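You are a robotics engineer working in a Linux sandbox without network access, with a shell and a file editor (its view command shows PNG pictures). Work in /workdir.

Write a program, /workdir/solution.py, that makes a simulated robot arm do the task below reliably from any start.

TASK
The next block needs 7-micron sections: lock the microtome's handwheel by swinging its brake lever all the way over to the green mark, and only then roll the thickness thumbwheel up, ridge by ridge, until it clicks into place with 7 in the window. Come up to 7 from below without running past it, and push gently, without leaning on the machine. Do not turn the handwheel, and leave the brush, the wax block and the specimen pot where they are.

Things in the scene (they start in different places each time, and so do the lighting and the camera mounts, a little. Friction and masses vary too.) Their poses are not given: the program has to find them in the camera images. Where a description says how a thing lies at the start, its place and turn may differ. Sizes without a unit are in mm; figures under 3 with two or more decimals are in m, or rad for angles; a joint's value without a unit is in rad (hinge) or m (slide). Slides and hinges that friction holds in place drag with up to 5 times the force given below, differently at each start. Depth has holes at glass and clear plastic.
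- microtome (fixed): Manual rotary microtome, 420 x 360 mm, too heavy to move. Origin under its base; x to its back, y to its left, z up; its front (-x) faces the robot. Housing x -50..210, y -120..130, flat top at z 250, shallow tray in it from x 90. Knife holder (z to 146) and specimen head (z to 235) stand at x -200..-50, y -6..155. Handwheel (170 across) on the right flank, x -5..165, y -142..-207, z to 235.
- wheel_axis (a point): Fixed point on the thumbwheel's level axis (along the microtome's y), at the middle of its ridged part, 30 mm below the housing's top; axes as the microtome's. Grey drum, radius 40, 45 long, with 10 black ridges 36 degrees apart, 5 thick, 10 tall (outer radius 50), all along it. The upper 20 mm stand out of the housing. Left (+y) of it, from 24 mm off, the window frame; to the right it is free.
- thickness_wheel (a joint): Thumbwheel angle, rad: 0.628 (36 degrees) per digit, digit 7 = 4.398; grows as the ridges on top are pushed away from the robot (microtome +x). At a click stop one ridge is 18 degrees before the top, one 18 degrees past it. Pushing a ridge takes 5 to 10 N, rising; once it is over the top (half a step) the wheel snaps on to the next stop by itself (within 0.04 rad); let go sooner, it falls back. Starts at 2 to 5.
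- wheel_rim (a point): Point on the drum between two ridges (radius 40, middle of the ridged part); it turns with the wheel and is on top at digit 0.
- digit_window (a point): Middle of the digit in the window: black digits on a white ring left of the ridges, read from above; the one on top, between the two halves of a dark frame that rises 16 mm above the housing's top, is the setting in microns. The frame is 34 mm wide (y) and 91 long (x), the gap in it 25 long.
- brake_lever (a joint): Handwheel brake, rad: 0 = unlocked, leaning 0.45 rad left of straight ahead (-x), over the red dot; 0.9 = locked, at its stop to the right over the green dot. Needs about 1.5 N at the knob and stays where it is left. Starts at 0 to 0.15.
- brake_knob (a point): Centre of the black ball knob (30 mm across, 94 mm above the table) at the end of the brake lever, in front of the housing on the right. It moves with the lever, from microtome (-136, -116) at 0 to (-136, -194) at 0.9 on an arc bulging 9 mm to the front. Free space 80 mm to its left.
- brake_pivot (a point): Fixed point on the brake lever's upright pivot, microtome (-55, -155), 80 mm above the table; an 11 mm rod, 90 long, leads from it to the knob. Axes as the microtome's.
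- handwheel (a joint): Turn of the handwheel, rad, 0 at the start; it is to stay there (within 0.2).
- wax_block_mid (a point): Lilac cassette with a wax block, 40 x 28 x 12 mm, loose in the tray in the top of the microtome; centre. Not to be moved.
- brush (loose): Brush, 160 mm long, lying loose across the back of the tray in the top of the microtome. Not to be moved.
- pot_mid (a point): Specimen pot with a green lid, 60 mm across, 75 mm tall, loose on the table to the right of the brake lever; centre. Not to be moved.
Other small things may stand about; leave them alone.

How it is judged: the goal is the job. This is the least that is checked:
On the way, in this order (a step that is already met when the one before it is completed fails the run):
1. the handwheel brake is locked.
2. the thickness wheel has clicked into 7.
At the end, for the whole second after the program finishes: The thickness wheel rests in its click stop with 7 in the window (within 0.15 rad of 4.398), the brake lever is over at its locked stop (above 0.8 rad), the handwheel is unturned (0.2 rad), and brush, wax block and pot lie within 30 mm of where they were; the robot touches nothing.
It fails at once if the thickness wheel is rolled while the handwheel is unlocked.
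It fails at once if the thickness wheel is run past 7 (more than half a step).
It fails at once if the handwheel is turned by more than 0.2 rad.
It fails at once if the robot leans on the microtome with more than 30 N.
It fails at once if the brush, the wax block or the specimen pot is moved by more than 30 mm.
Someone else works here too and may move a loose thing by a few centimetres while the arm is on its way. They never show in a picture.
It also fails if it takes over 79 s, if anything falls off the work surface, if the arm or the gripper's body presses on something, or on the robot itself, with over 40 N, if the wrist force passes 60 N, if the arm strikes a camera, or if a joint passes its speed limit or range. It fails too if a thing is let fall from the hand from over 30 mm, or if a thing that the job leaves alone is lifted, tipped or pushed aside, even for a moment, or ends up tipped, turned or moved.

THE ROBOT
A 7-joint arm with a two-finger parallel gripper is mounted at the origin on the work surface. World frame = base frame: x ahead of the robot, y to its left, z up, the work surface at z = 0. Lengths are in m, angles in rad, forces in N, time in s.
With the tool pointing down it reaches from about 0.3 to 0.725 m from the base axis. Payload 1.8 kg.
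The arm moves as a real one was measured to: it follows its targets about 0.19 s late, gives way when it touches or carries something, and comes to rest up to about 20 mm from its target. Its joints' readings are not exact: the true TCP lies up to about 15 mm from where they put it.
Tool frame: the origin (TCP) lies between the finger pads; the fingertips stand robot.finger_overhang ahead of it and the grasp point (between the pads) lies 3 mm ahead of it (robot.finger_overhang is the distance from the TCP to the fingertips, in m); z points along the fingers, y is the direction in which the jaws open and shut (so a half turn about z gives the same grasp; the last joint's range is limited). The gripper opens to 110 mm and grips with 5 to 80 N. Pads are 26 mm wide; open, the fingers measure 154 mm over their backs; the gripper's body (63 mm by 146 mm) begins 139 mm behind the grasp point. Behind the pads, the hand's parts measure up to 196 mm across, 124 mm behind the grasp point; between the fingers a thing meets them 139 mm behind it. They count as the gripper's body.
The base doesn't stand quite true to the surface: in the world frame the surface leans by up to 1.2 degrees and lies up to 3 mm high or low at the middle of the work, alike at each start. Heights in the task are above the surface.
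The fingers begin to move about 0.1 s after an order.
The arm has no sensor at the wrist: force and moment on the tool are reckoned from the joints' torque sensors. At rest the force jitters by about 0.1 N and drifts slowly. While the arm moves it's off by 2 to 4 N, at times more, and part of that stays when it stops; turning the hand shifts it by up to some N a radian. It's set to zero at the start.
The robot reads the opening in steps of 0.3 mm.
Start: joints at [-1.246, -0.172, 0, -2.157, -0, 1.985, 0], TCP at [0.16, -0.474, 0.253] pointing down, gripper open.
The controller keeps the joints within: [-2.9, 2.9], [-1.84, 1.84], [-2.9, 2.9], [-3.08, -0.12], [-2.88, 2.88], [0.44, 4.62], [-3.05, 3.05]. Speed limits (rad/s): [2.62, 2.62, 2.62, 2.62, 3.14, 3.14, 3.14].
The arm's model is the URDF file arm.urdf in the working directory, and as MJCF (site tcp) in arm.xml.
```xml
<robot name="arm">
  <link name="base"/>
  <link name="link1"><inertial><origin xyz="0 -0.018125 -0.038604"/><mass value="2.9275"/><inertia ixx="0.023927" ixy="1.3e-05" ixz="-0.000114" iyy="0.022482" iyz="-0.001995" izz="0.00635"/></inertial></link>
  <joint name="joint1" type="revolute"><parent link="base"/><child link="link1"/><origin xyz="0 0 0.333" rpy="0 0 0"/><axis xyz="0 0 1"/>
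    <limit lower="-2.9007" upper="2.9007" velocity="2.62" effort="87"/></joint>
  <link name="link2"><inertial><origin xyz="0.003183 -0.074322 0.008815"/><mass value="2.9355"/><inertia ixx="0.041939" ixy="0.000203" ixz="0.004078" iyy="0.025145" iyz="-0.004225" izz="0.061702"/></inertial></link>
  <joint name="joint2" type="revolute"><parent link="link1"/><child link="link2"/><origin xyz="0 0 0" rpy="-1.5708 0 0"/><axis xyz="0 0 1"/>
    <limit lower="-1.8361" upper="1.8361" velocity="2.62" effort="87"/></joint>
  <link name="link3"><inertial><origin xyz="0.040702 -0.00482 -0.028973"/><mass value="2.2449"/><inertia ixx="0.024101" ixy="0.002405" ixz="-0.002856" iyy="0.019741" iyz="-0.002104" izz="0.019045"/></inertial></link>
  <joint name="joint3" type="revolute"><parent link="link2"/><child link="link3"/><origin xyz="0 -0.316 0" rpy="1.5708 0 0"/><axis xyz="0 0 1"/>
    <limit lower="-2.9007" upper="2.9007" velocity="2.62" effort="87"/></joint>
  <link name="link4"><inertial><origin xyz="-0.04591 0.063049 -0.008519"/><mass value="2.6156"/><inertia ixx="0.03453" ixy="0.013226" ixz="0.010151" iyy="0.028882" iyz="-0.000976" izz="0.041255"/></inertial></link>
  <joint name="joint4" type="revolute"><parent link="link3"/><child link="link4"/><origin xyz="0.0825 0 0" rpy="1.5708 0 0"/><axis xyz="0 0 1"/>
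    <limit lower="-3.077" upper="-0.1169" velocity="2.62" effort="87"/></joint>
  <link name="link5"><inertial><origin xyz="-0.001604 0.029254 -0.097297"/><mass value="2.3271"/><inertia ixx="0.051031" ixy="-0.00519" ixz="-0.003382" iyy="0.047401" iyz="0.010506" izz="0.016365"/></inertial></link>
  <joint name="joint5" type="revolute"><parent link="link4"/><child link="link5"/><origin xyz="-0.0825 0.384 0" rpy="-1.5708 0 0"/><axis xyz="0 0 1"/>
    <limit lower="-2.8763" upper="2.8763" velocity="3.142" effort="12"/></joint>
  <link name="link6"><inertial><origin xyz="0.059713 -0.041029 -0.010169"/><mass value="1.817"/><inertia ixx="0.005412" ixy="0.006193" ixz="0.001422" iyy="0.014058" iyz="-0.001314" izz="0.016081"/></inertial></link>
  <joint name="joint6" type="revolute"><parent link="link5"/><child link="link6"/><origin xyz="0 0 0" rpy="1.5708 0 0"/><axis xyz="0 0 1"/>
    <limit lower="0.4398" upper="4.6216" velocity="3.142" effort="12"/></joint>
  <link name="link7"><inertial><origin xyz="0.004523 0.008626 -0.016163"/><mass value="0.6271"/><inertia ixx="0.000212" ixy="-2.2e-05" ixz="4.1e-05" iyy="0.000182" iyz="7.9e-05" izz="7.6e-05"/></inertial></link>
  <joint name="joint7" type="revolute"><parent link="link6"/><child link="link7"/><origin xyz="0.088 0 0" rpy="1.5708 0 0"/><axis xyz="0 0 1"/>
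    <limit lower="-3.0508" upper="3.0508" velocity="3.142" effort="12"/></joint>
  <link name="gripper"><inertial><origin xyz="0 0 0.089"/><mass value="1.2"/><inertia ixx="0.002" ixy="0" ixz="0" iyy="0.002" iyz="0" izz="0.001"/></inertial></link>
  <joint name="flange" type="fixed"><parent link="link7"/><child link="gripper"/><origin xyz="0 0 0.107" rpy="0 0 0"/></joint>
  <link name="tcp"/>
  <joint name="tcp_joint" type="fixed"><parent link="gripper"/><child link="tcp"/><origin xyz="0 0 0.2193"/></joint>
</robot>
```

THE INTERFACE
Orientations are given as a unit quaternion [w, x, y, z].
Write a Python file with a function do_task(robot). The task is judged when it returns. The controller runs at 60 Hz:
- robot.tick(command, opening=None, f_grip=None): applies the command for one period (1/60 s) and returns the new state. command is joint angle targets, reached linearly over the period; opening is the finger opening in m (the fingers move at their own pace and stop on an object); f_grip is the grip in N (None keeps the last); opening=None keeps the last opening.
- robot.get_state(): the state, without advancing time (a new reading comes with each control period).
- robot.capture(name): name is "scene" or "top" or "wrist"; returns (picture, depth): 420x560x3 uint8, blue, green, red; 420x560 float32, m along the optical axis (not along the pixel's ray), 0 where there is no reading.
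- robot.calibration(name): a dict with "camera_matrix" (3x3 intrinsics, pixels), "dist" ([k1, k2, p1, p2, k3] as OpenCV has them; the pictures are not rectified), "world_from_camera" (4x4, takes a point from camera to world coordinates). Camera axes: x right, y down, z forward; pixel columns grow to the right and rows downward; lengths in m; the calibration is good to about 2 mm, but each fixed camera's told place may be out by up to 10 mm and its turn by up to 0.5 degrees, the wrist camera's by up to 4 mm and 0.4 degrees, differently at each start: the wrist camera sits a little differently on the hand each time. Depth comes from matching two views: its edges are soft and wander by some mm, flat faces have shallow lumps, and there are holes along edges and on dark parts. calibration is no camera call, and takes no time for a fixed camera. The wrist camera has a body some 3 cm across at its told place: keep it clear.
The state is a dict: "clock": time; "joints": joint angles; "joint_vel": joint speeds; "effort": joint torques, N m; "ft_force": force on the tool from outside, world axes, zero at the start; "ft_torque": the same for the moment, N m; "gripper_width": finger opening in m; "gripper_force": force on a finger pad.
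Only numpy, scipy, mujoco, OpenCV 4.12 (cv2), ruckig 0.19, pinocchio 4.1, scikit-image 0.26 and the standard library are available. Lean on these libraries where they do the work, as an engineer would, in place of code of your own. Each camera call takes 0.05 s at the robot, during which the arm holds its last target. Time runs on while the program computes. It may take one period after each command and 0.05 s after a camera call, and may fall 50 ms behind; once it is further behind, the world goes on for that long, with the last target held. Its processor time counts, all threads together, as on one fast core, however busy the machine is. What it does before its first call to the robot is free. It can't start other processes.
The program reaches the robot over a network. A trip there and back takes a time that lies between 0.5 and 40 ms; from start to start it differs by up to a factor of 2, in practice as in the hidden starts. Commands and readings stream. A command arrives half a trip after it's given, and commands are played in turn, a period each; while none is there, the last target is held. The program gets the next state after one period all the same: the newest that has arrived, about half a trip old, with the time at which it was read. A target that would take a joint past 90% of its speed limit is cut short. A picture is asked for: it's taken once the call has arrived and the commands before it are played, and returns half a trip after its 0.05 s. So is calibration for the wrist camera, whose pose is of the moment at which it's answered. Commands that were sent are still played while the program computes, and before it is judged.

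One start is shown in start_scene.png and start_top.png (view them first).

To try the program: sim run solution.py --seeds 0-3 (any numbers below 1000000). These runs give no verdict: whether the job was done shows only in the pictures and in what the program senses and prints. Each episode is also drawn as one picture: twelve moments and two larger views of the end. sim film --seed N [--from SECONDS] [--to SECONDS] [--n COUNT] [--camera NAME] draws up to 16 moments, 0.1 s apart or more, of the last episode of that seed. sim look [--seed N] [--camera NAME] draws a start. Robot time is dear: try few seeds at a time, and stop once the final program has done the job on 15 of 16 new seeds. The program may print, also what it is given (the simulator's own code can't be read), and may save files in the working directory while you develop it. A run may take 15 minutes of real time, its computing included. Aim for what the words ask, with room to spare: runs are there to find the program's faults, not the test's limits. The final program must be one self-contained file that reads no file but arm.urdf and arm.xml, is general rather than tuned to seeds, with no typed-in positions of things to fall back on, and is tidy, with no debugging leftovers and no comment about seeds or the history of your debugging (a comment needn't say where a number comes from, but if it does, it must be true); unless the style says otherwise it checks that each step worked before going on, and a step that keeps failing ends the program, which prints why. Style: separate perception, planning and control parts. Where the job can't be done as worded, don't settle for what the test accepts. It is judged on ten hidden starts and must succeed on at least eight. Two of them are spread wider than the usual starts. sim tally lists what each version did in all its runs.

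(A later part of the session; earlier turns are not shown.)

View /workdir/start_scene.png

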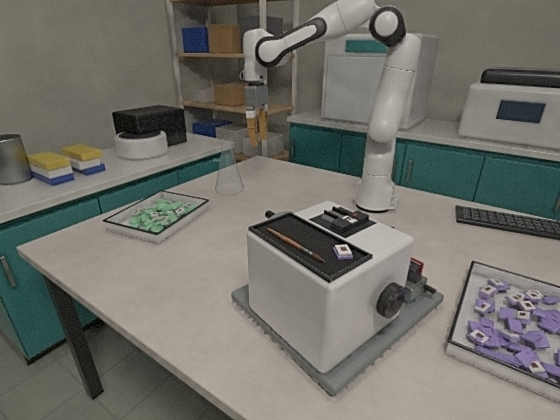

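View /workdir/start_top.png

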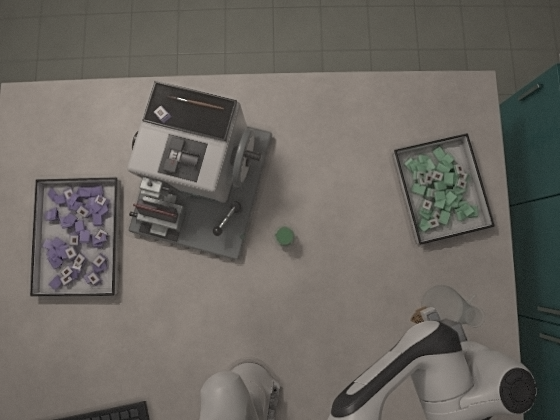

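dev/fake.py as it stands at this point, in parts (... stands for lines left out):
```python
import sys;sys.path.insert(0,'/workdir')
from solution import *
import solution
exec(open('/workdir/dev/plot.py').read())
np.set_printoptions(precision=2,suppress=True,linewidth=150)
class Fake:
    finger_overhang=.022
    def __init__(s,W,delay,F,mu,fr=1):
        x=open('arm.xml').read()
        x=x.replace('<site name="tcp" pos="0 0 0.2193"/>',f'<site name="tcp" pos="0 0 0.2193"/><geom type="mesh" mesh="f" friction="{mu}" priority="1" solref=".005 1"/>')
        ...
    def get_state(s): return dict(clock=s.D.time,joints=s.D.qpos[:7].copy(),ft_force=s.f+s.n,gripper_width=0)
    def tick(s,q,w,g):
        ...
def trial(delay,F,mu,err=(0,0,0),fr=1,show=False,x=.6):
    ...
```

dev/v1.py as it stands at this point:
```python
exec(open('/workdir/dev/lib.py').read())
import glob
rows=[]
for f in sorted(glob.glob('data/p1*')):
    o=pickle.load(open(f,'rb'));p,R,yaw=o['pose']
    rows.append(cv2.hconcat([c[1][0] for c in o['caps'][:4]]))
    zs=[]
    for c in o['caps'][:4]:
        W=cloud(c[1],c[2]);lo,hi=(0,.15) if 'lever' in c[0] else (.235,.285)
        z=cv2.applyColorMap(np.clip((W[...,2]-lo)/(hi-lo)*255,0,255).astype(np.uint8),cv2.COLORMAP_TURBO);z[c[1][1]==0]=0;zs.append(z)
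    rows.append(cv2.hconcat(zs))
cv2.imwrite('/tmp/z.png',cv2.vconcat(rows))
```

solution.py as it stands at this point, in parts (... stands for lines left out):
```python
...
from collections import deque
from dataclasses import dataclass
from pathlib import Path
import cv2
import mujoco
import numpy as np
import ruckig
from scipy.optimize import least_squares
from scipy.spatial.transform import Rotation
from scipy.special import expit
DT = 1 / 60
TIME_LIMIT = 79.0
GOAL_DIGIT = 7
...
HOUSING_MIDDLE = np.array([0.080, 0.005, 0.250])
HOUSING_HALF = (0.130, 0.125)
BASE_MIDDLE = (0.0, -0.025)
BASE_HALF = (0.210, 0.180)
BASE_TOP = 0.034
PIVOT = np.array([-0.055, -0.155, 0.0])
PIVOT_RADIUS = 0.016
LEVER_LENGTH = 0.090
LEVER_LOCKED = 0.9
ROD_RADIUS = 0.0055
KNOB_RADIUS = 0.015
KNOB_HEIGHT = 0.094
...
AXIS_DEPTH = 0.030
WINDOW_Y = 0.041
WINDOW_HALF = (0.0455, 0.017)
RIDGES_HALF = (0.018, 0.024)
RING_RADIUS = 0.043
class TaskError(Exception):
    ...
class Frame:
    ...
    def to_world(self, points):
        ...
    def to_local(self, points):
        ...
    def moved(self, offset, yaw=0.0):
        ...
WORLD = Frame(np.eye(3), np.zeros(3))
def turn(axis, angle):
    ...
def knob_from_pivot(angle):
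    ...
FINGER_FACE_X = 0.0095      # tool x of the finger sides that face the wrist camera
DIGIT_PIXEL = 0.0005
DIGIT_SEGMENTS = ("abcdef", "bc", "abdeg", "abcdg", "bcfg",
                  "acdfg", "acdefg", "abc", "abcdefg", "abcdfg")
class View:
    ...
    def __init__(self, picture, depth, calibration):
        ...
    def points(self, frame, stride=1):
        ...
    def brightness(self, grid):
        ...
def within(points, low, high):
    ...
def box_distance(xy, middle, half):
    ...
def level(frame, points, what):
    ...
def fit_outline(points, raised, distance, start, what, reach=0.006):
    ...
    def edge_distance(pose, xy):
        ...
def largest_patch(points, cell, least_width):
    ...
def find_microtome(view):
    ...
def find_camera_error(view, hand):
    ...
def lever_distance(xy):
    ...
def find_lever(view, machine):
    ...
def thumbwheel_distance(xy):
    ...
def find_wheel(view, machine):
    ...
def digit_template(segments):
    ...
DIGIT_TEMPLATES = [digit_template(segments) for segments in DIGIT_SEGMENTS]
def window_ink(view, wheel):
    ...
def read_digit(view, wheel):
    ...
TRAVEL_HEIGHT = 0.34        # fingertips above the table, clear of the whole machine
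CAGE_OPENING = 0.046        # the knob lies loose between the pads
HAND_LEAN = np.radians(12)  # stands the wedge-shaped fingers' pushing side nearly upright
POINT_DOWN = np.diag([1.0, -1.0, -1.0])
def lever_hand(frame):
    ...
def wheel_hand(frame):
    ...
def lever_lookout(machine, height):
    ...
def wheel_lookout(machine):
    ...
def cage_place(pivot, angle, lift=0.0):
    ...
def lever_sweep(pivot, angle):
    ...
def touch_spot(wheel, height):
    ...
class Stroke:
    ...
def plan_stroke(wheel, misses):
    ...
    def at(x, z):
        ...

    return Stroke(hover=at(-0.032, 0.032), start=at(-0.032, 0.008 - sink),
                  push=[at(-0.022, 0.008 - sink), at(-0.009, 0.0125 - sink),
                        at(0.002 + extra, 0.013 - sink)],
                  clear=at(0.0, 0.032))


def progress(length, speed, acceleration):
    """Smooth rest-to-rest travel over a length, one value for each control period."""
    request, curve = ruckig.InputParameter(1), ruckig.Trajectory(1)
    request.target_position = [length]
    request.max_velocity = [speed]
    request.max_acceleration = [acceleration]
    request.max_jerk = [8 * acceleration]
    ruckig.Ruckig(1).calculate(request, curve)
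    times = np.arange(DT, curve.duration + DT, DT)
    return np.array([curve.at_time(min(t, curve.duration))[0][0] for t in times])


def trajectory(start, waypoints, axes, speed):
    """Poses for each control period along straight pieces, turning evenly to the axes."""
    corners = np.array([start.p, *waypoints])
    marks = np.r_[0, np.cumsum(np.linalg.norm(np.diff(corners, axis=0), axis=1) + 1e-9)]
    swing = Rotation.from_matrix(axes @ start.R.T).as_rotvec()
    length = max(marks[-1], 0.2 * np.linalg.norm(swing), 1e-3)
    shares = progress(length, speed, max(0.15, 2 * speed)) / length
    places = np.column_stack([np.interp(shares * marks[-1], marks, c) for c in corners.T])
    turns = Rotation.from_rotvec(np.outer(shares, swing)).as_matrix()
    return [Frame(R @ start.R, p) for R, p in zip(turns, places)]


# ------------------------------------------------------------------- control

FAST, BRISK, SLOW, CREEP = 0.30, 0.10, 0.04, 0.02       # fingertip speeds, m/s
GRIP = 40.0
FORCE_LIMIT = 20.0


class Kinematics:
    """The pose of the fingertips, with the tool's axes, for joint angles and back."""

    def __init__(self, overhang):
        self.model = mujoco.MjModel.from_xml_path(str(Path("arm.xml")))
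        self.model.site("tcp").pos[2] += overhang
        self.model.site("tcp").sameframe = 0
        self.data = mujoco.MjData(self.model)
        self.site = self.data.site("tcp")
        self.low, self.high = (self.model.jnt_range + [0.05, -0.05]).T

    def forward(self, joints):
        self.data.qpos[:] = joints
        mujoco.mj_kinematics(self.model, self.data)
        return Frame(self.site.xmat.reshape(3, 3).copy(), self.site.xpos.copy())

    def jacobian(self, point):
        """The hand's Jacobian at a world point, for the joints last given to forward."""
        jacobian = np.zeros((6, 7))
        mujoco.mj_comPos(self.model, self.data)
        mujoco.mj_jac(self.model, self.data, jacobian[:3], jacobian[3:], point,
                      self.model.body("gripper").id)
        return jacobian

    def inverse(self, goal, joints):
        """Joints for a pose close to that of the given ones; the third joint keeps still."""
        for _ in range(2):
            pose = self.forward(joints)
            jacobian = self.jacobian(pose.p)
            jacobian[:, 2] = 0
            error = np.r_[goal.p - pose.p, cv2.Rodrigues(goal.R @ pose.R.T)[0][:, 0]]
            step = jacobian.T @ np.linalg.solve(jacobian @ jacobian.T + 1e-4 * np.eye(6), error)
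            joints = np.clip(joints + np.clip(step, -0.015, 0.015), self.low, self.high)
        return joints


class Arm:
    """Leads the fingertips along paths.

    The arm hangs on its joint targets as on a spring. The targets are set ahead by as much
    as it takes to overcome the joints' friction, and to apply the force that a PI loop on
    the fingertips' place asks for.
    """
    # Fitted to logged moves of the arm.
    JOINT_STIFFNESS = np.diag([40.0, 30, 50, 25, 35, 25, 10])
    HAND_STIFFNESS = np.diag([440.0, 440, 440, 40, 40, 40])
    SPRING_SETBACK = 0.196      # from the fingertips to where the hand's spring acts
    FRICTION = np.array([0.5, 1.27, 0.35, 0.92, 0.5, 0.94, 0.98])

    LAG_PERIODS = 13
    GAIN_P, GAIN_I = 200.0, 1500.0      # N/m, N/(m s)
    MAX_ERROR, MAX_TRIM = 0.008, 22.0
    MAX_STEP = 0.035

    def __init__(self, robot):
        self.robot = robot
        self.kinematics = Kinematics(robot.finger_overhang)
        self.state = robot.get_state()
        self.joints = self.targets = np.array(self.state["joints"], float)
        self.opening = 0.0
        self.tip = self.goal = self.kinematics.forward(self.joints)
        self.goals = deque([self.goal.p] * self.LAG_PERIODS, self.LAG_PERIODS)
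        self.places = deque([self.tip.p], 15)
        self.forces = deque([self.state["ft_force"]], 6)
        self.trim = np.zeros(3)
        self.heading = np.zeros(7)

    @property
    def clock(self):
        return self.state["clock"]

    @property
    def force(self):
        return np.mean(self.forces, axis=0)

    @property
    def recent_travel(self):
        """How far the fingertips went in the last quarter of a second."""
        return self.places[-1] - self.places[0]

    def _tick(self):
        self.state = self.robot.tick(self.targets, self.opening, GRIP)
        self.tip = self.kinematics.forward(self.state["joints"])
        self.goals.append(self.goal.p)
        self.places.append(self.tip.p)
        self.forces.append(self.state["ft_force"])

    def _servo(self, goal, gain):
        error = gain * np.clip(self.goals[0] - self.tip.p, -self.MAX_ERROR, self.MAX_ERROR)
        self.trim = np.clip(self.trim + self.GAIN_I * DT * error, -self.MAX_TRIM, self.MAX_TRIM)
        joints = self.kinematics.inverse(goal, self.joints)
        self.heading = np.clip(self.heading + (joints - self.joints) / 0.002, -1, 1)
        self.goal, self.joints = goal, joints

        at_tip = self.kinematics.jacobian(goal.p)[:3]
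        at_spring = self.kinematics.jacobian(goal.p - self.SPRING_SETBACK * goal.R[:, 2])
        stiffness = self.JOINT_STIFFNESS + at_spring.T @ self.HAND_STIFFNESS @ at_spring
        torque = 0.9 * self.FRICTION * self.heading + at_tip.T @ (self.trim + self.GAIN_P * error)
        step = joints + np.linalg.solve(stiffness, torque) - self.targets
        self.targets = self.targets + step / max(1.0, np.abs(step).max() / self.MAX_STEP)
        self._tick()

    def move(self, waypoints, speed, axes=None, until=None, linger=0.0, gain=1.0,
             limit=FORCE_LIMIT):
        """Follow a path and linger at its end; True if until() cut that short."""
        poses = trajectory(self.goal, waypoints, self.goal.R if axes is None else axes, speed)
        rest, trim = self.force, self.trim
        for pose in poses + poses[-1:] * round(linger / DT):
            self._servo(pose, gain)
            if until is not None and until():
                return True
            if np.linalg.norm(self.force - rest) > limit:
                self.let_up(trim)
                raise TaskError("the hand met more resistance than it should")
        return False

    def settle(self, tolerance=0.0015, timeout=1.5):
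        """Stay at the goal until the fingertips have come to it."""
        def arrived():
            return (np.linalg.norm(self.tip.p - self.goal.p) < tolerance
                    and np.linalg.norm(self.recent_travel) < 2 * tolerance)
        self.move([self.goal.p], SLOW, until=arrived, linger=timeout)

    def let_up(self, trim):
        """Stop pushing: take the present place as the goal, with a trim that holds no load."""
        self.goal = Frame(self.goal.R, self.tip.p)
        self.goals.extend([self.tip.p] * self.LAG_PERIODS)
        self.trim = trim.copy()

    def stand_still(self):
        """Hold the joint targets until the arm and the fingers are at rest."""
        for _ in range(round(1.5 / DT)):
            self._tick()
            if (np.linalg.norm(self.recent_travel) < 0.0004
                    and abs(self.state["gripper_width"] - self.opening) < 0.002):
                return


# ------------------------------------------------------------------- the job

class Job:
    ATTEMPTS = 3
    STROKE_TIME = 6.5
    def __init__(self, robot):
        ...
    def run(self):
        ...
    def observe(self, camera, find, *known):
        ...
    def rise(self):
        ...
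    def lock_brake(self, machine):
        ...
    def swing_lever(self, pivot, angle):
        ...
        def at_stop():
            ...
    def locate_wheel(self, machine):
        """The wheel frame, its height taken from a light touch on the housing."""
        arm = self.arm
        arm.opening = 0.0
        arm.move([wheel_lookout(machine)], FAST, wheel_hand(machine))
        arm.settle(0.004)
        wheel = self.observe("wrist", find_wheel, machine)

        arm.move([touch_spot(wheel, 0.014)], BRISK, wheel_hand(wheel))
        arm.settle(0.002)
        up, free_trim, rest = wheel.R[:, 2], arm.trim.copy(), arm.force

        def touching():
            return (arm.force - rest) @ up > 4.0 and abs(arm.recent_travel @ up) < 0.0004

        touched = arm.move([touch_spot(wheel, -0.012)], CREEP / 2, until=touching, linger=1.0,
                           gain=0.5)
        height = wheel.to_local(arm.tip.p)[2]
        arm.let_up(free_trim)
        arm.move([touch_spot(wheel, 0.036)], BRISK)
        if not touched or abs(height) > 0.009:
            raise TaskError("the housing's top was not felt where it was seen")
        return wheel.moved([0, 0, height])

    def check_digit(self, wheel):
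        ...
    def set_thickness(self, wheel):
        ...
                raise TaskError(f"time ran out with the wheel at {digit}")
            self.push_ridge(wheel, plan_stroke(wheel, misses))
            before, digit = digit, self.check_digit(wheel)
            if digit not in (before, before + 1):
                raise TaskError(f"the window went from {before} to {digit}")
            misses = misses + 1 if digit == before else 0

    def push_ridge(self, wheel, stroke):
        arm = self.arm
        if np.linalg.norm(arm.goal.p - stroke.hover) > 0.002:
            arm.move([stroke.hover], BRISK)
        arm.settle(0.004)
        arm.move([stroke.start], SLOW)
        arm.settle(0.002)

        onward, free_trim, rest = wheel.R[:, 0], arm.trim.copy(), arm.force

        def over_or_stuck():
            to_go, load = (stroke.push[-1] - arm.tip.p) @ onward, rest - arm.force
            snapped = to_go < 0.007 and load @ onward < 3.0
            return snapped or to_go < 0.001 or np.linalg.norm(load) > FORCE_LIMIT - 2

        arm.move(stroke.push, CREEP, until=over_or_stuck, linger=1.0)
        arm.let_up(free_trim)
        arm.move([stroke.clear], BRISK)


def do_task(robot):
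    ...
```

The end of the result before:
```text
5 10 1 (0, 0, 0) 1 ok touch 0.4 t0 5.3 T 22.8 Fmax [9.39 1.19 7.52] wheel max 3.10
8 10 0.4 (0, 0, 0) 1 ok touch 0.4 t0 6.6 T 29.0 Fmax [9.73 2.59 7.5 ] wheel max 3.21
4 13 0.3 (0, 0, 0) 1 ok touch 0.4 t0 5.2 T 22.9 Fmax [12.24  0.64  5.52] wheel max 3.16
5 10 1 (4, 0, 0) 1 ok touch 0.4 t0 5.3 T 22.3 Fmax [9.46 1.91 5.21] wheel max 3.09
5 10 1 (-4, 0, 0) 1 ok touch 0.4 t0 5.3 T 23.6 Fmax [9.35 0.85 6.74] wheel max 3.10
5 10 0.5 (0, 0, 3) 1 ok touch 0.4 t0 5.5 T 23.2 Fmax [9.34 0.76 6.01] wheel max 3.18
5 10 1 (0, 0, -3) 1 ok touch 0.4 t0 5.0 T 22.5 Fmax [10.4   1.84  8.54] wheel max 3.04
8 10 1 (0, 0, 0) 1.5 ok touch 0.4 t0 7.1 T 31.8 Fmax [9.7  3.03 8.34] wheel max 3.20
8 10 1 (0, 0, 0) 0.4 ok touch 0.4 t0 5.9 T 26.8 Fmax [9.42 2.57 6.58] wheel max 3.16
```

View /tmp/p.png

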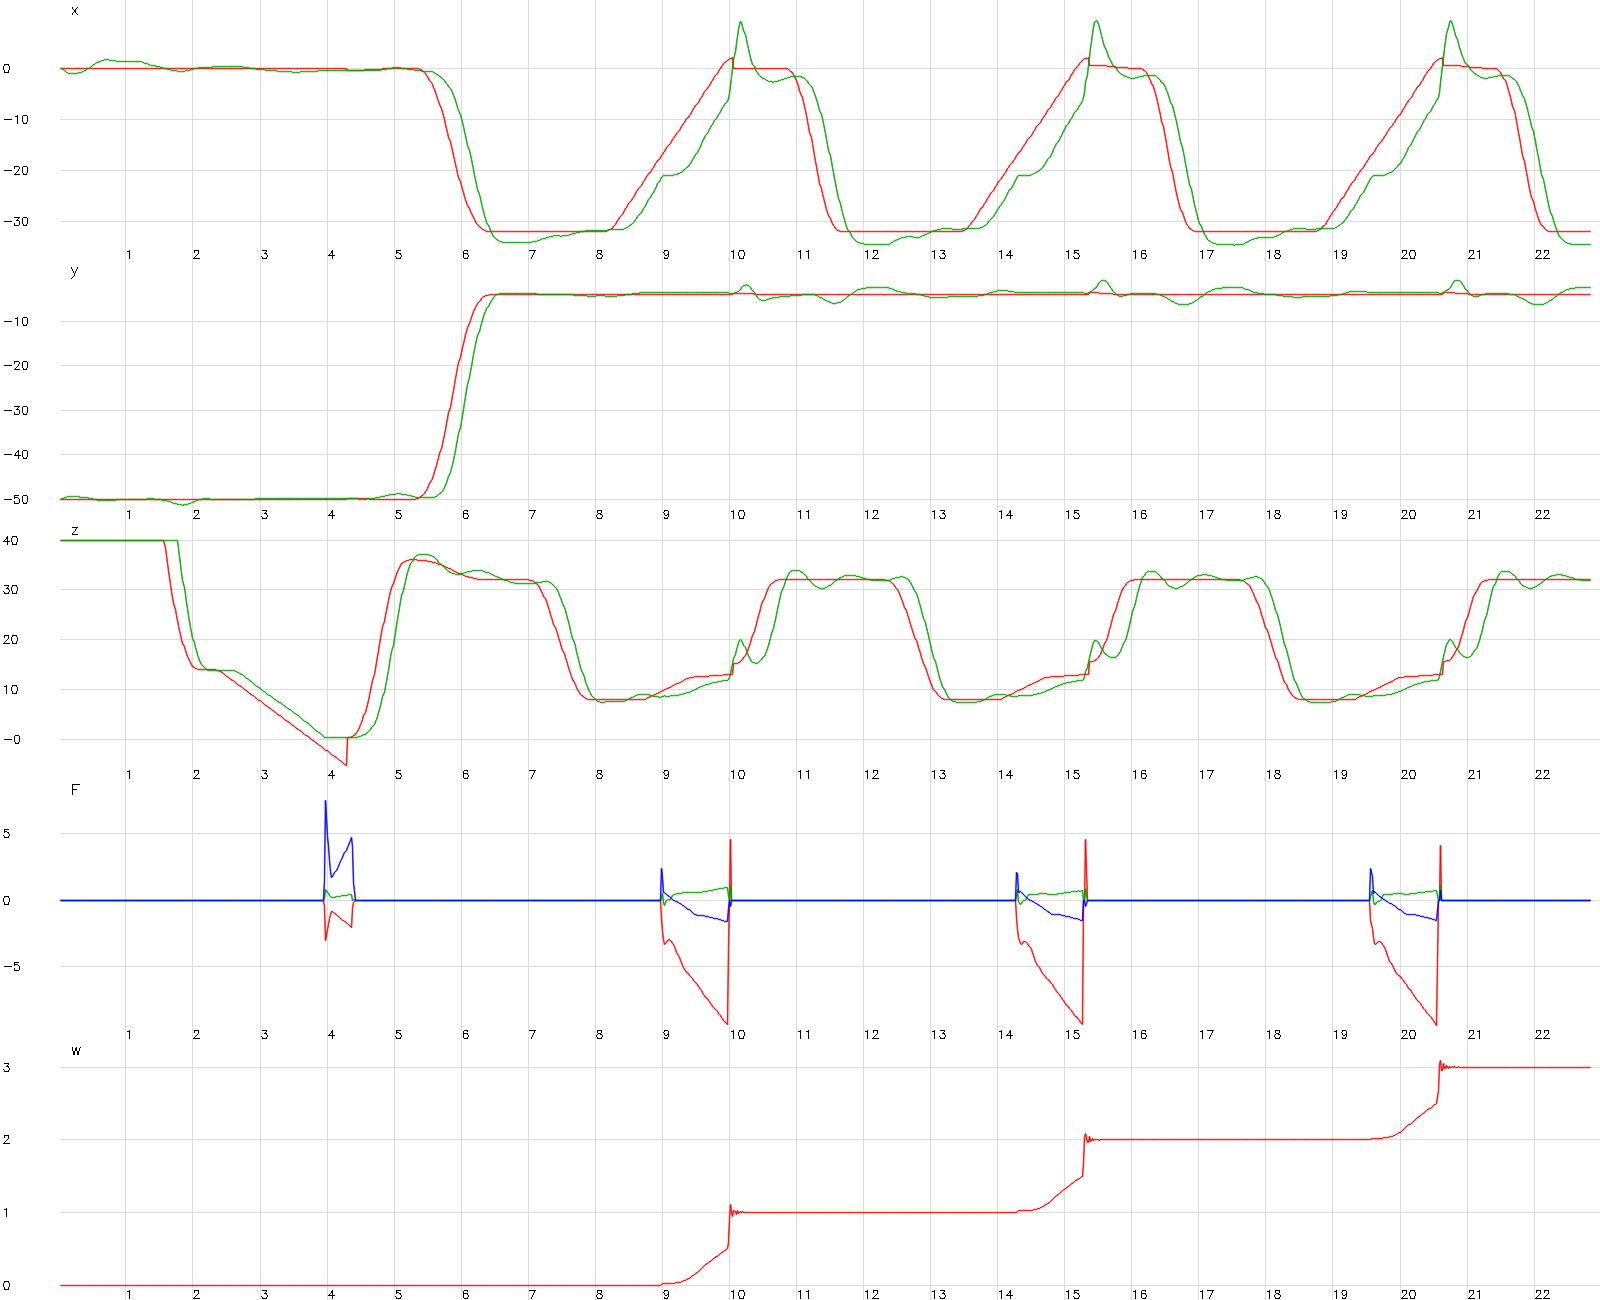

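```bash
cd /workdir; sed -i 's/str(Path("arm.xml"))/"arm.xml"/; /^from pathlib/d' solution.py
cat > dev/tail.py <<'E'

_do=do_task
def do_task(robot):
    import pickle,time
    out={'log':[],'obs':[]};H={}
    oi=Job.__init__;ot=Arm._tick;oo=Job.observe;op=Job.push_ridge
    def tick(s):
        ot(s);out['log'].append((s.targets,s.state,s.goal.p,s.tip.p,s.trim))
    def obs(s,cam,find,*k):
        def f(v,*k):
            e=dict(name=find.__name__,t=s.arm.clock,grey=v.grey.astype(np.uint8),depth=v.depth,K=v.matrix,dist=v.dist,cam=(v.camera.R,v.camera.p),known=[(a.R,a.p) for a in k]);out['obs'].append(e)
            r=find(v,*k);e['res']=repr(r)
            if find is find_lever:H['pivot']=(r[0].R,r[0].p)
            if find is find_wheel:H['seen']=(r.R,r.p)
            if find is read_digit:H['wheel']=(k[0].R,k[0].p)
            return r
        return oo(s,cam,f,*k)
    Arm._tick=tick;Job.observe=obs
    try:_do(robot)
    finally:
        out.update(H);n=time.time_ns()%10**12
        if 'wheel' in H:print('touch dz',round((H['wheel'][1]-H['seen'][1])[2]*1e3,1),'wheel',H['wheel'][1].round(3))
        print('log',n);pickle.dump(out,open(f'/workdir/data/r_{n}.pkl','wb'))
E
cat > dev/show.py <<'E'
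import sys;sys.path.insert(0,'/workdir')
from solution import *
import pickle
exec(open('/workdir/dev/plot.py').read())
o=pickle.load(open(f'data/r_{sys.argv[1]}.pkl','rb'));F=Frame(*o[sys.argv[2]]);t0,t1=map(float,sys.argv[3:5])
L=[l for l in o['log'] if t0<l[1]['clock']<t1];t=[l[1]['clock'] for l in L]
G=F.to_local([l[2] for l in L])*1e3;P=F.to_local([l[3] for l in L])*1e3
print([(e['name'],round(e['t'],1)) for e in o['obs']])
plot([(n,t,np.c_[G[:,i],P[:,i]]) for i,n in enumerate('xyz')]+[('F',t,(np.array([l[1]['ft_force'] for l in L])-L[0][1]['ft_force'])@F.R),('trim',t,np.array([l[4] for l in L])@F.R)],H=260)
E
cat solution.py dev/tail.py > dev/logged.py; sim run dev/logged.py --seeds 0
```

```text
seed 0: ran (45.83 s, 1.03 s of it while the program computed)
  peaks (forces smoothed over 0.04 s; joint_speed as a share of its limit): {'wrist_N': 8.86, 'joint_speed': 0.42}
  printed:
    brake lever at 0.05 rad
    brake lever at 0.89 rad
    window shows 4
    window shows 5
    window shows 6
    window shows 7
    done: brake locked, thickness at 7
    touch dz -2.9 wheel [ 0.584 -0.076  0.254]
    log 656863447695
seed 0 drawn, picture: /workdir/pics/film_7_0.png
1 run
```

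```bash
cd /workdir; python3 dev/show.py 656863447695 pivot 6 21; cp /tmp/p.png /tmp/p1.png; python3 dev/show.py 656863447695 wheel 23 45
```

View /workdir/pics/film_7_0.png

View /tmp/p1.png

View /tmp/p.png

```text
[('find_microtome', 0.0), ('<lambda>', 1.8), ('find_lever', 4.5), ('find_lever', 6.4), ('find_lever', 16.2), ('find_wheel', 19.9), ('read_digit', 26.5), ('read_digit', 32.0), ('read_digit', 37.6), ('read_digit', 43.1)]
[('find_microtome', 0.0), ('<lambda>', 1.8), ('find_lever', 4.5), ('find_lever', 6.4), ('find_lever', 16.2), ('find_wheel', 19.9), ('read_digit', 26.5), ('read_digit', 32.0), ('read_digit', 37.6), ('read_digit', 43.1)]
```

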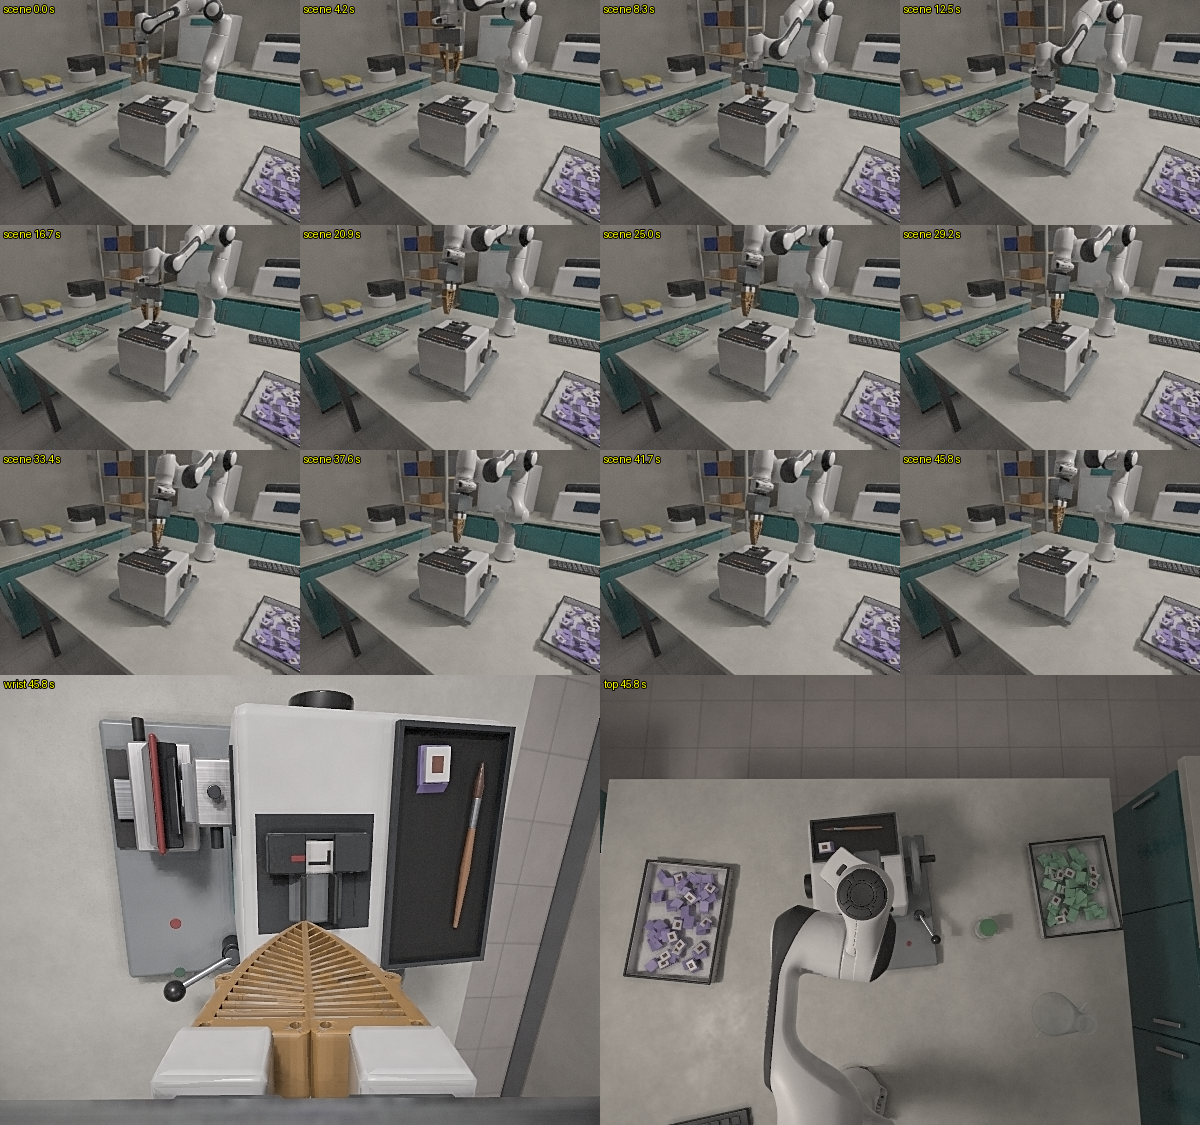

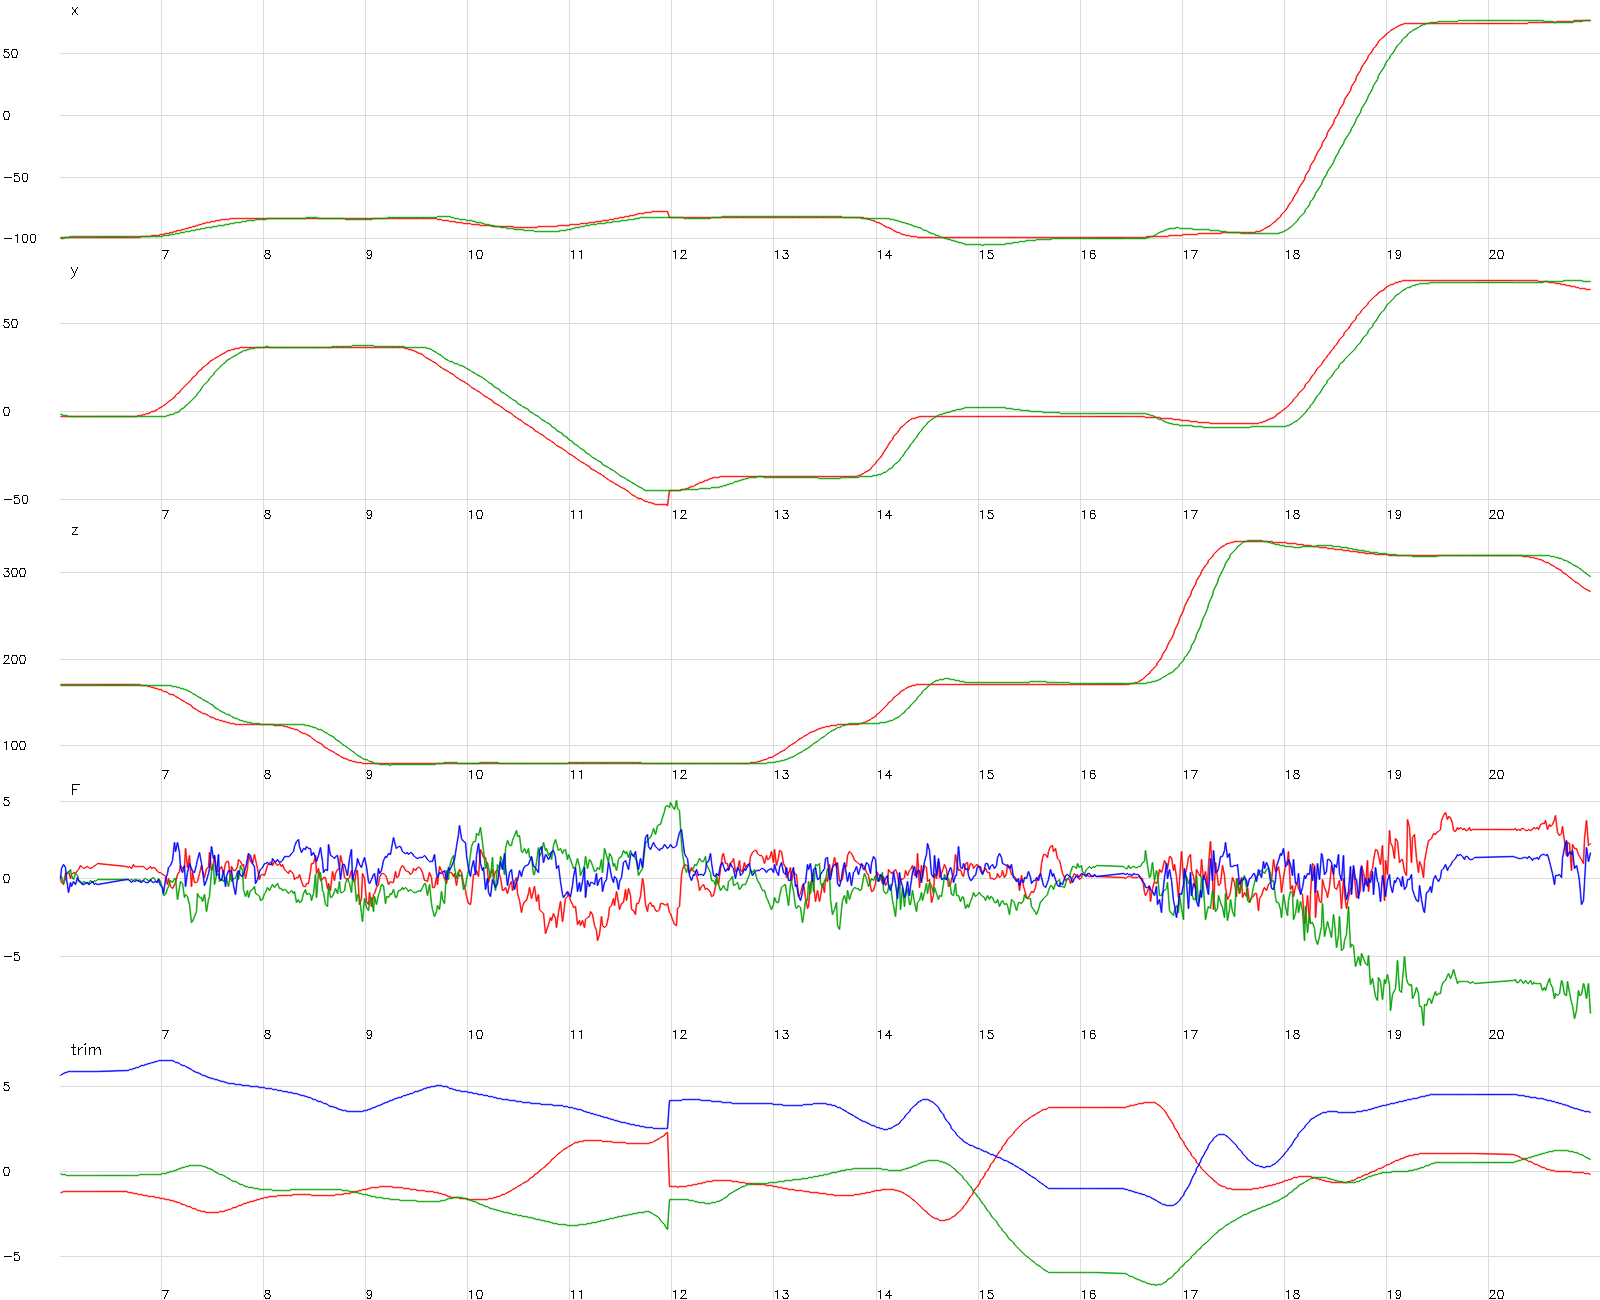

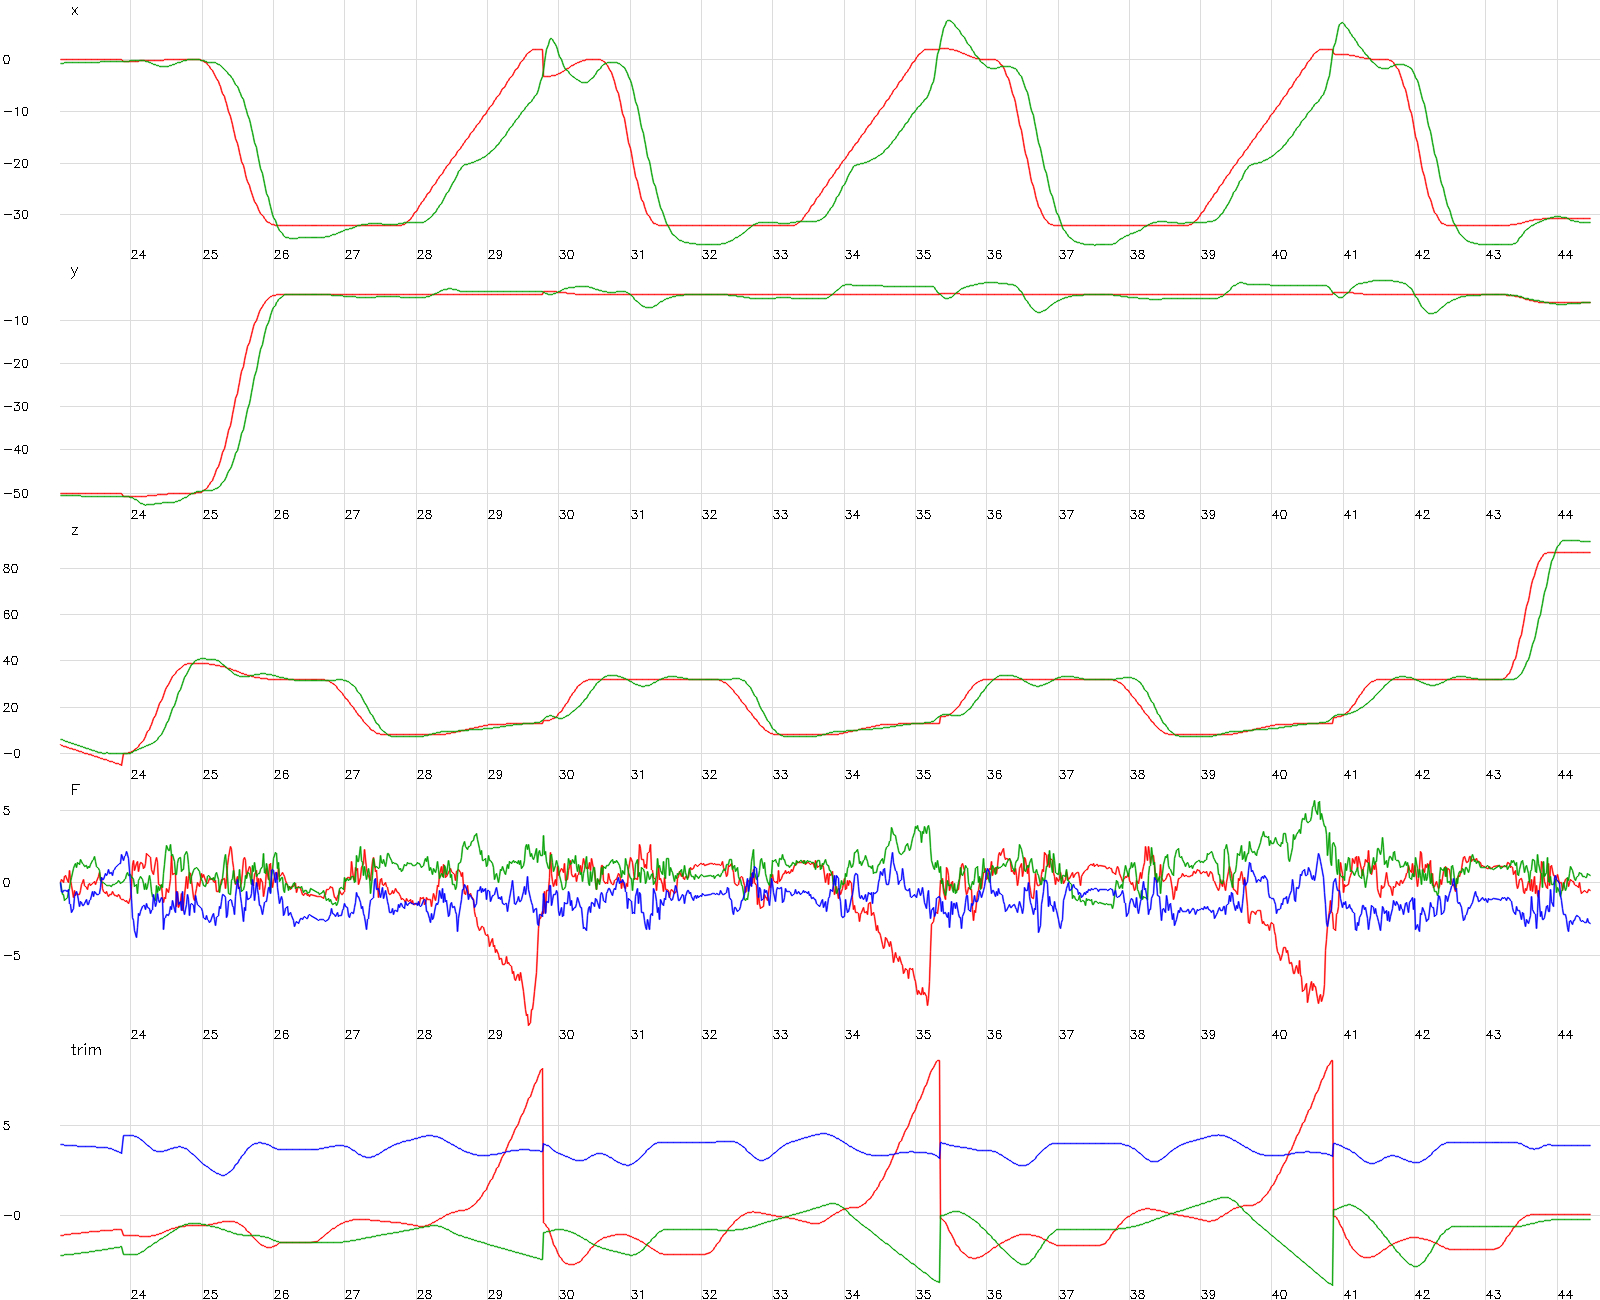

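```bash
cd /workdir; python3 - <<'E'
s=open('solution.py').read()
def rep(a,b):
    global s
    assert a in s,a
    s=s.replace(a,b)
a=s.index('        arm.move([touch_spot(wheel, 0.014)]');b=s.index('    def push_ridge')
s=s[:a]+'''        for _ in range(self.ATTEMPTS):
            height = self.touch_housing(wheel)
            if height is not None:
                return wheel.moved([0, 0, height])
        raise TaskError("the housing's top was not felt where it was seen")

    def touch_housing(self, wheel):
        """The height in the wheel frame at which the fingertips meet the housing, or None."""
        arm = self.arm
        arm.move([touch_spot(wheel, 0.014)], BRISK, wheel_hand(wheel))
        arm.settle(0.002)
        up, free_trim, rest = wheel.R[:, 2], arm.trim.copy(), arm.force

        def touching():
            return (arm.force - rest) @ up > 4.0 and abs(arm.recent_travel @ up) < 0.0004

        touched = arm.move([touch_spot(wheel, -0.014)], CREEP / 2, until=touching, linger=1.0,
                           gain=0.5)
        height = wheel.to_local(arm.tip.p)[2]
        arm.let_up(free_trim)
        arm.move([touch_spot(wheel, 0.036)], BRISK)
        return height if touched and abs(height) < 0.010 else None

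    def check_digit(self, wheel, possible):
        """Go back over the stroke's start and read the window, from other sides if need be."""
        for place in window_lookouts(wheel):
            self.arm.move([place], BRISK)
            digit = self.observe("wrist", read_digit, wheel)
            print(f"window shows {'no clear digit' if digit is None else digit}")
            if digit in possible:
                return digit
        raise TaskError(f"the window shows none of {list(possible)}")

    def set_thickness(self, wheel):
        digit, misses = self.check_digit(wheel, range(GOAL_DIGIT + 1)), 0
        while digit != GOAL_DIGIT:
            if misses > self.ATTEMPTS:
                raise TaskError(f"the wheel does not move on from {digit}")
            if self.arm.clock > TIME_LIMIT - self.STROKE_TIME:
                raise TaskError(f"time ran out with the wheel at {digit}")
            self.push_ridge(wheel, plan_stroke(wheel, misses))
            before, digit = digit, self.check_digit(wheel, (digit, digit + 1))
            misses = misses + 1 if digit == before else 0

'''+s[b:]
rep('''def progress(''','''def window_lookouts(wheel):
    """Fingertip places for reading the window; the hand's shadow falls differently at each."""
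    hover = plan_stroke(wheel, 0).hover
    return [hover + wheel.R @ shift for shift in ([0, 0, 0], [0.03, -0.03, 0.01],
                                                  [-0.01, -0.06, 0.04], [0.06, -0.02, 0.04])]


def progress(''')
rep("STROKE_TIME = 6.5","STROKE_TIME = 7.5")
open('solution.py','w').write(s)
E
cat > dev/digits.py <<'E'
import sys;sys.path.insert(0,'/workdir')
from solution import *
import pickle,glob,os
np.set_printoptions(precision=2,suppress=True,linewidth=150)
def mk(e):
    T=np.eye(4);T[:3,:3],T[:3,3]=e['cam']
    return View(np.dstack([e['grey']]*3),e['depth'],dict(camera_matrix=e['K'],dist=e['dist'],world_from_camera=T))
def logs():return [(f,pickle.load(open(f,'rb'))) for f in sorted(glob.glob('data/r_*'),key=os.path.getmtime)]
if __name__=='__main__':
  rows=[]
  for f,o in logs()[-int(sys.argv[1]):]:
    r=[];txt=[]
    for e in o['obs']:
        if e['name']=='read_digit':
            ink=window_ink(mk(e),Frame(*e['known'][0]));s=np.array([cv2.matchTemplate(ink,T,cv2.TM_CCOEFF_NORMED).max() for T in DIGIT_TEMPLATES]);k=np.argsort(-s)
            r.append(ink);txt.append('%d:%.2f/%d:%.2f'%(k[0],s[k[0]],k[1],s[k[1]]))
    print(f[7:-4],' '.join(txt));rows.append(np.hstack((r+[np.zeros((64,64))]*8)[:8]))
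  if len(rows)%2:rows.append(rows[0]*0)
  im=np.hstack([np.vstack(rows[:len(rows)//2]),np.vstack(rows[len(rows)//2:])])
  cv2.imwrite('/tmp/z.png',cv2.resize((im*255).astype(np.uint8),None,fx=2,fy=2,interpolation=0))
E
cat solution.py dev/tail.py > dev/logged.py; sim run dev/logged.py --seeds 1-4; python3 dev/digits.py 5
```

View /tmp/z.png

```text
seed 1: ran (39.49 s, 0.96 s of it while the program computed)
  peaks (forces smoothed over 0.04 s; joint_speed as a share of its limit): {'wrist_N': 10.99, 'joint_speed': 0.45}
  printed:
    brake lever at 0.09 rad
    brake lever at 0.90 rad
    window shows 5
    window shows 6
    window shows 7
    done: brake locked, thickness at 7
    touch dz -1.9 wheel [ 0.671 -0.031  0.257]
    log 726187056309
seed 2: ran (50.68 s, 0.98 s of it while the program computed)
  peaks (forces smoothed over 0.04 s; joint_speed as a share of its limit): {'wrist_N': 9.27, 'joint_speed': 0.42}
  printed:
    brake lever at 0.14 rad
    brake lever at 0.90 rad
    window shows 3
    window shows 4
    window shows 5
    window shows 6
    window shows 7
    done: brake locked, thickness at 7
    touch dz -0.4 wheel [ 0.617 -0.042  0.255]
    log 731420126202
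seed 3: ran (41.97 s, 0.97 s of it while the program computed)
  peaks (forces smoothed over 0.04 s; joint_speed as a share of its limit): {'wrist_N': 8.72, 'joint_speed': 0.42}
  printed:
    brake lever at 0.07 rad
    brake lever at 0.89 rad
    window shows 5
    window shows 6
    window shows no clear digit
    window shows 7
    done: brake locked, thickness at 7
    touch dz -2.8 wheel [ 0.575 -0.012  0.253]
    log 727530059910
seed 4: ran (40.51 s, 0.99 s of it while the program computed)
  peaks (forces smoothed over 0.04 s; joint_speed as a share of its limit): {'wrist_N': 12.44, 'joint_speed': 0.44}
  printed:
    brake lever at 0.06 rad
    brake lever at 0.89 rad
    window shows 5
    window shows 6
    window shows 7
    done: brake locked, thickness at 7
    touch dz -0.7 wheel [ 0.673 -0.038  0.257]
    log 726478445268
seed 1 drawn, picture: /workdir/pics/film_11_1.png
seed 2 drawn, picture: /workdir/pics/film_11_2.png
seed 3 drawn, picture: /workdir/pics/film_11_3.png
seed 4 drawn, picture: /workdir/pics/film_11_4.png
4 run
656863447695 4:0.97/9:0.67 5:0.90/9:0.80 6:0.91/5:0.81 7:0.99/1:0.93
726187056309 5:0.94/9:0.84 6:0.94/8:0.84 7:0.97/1:0.92
726478445268 5:0.94/9:0.86 6:0.95/8:0.87 7:0.98/1:0.90
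727530059910 5:0.92/9:0.83 6:0.93/5:0.83 7:0.98/1:0.95 7:0.98/1:0.92
731420126202 3:0.92/9:0.83 4:0.97/9:0.68 5:0.92/9:0.82 6:0.92/5:0.83 7:0.98/1:0.91
```

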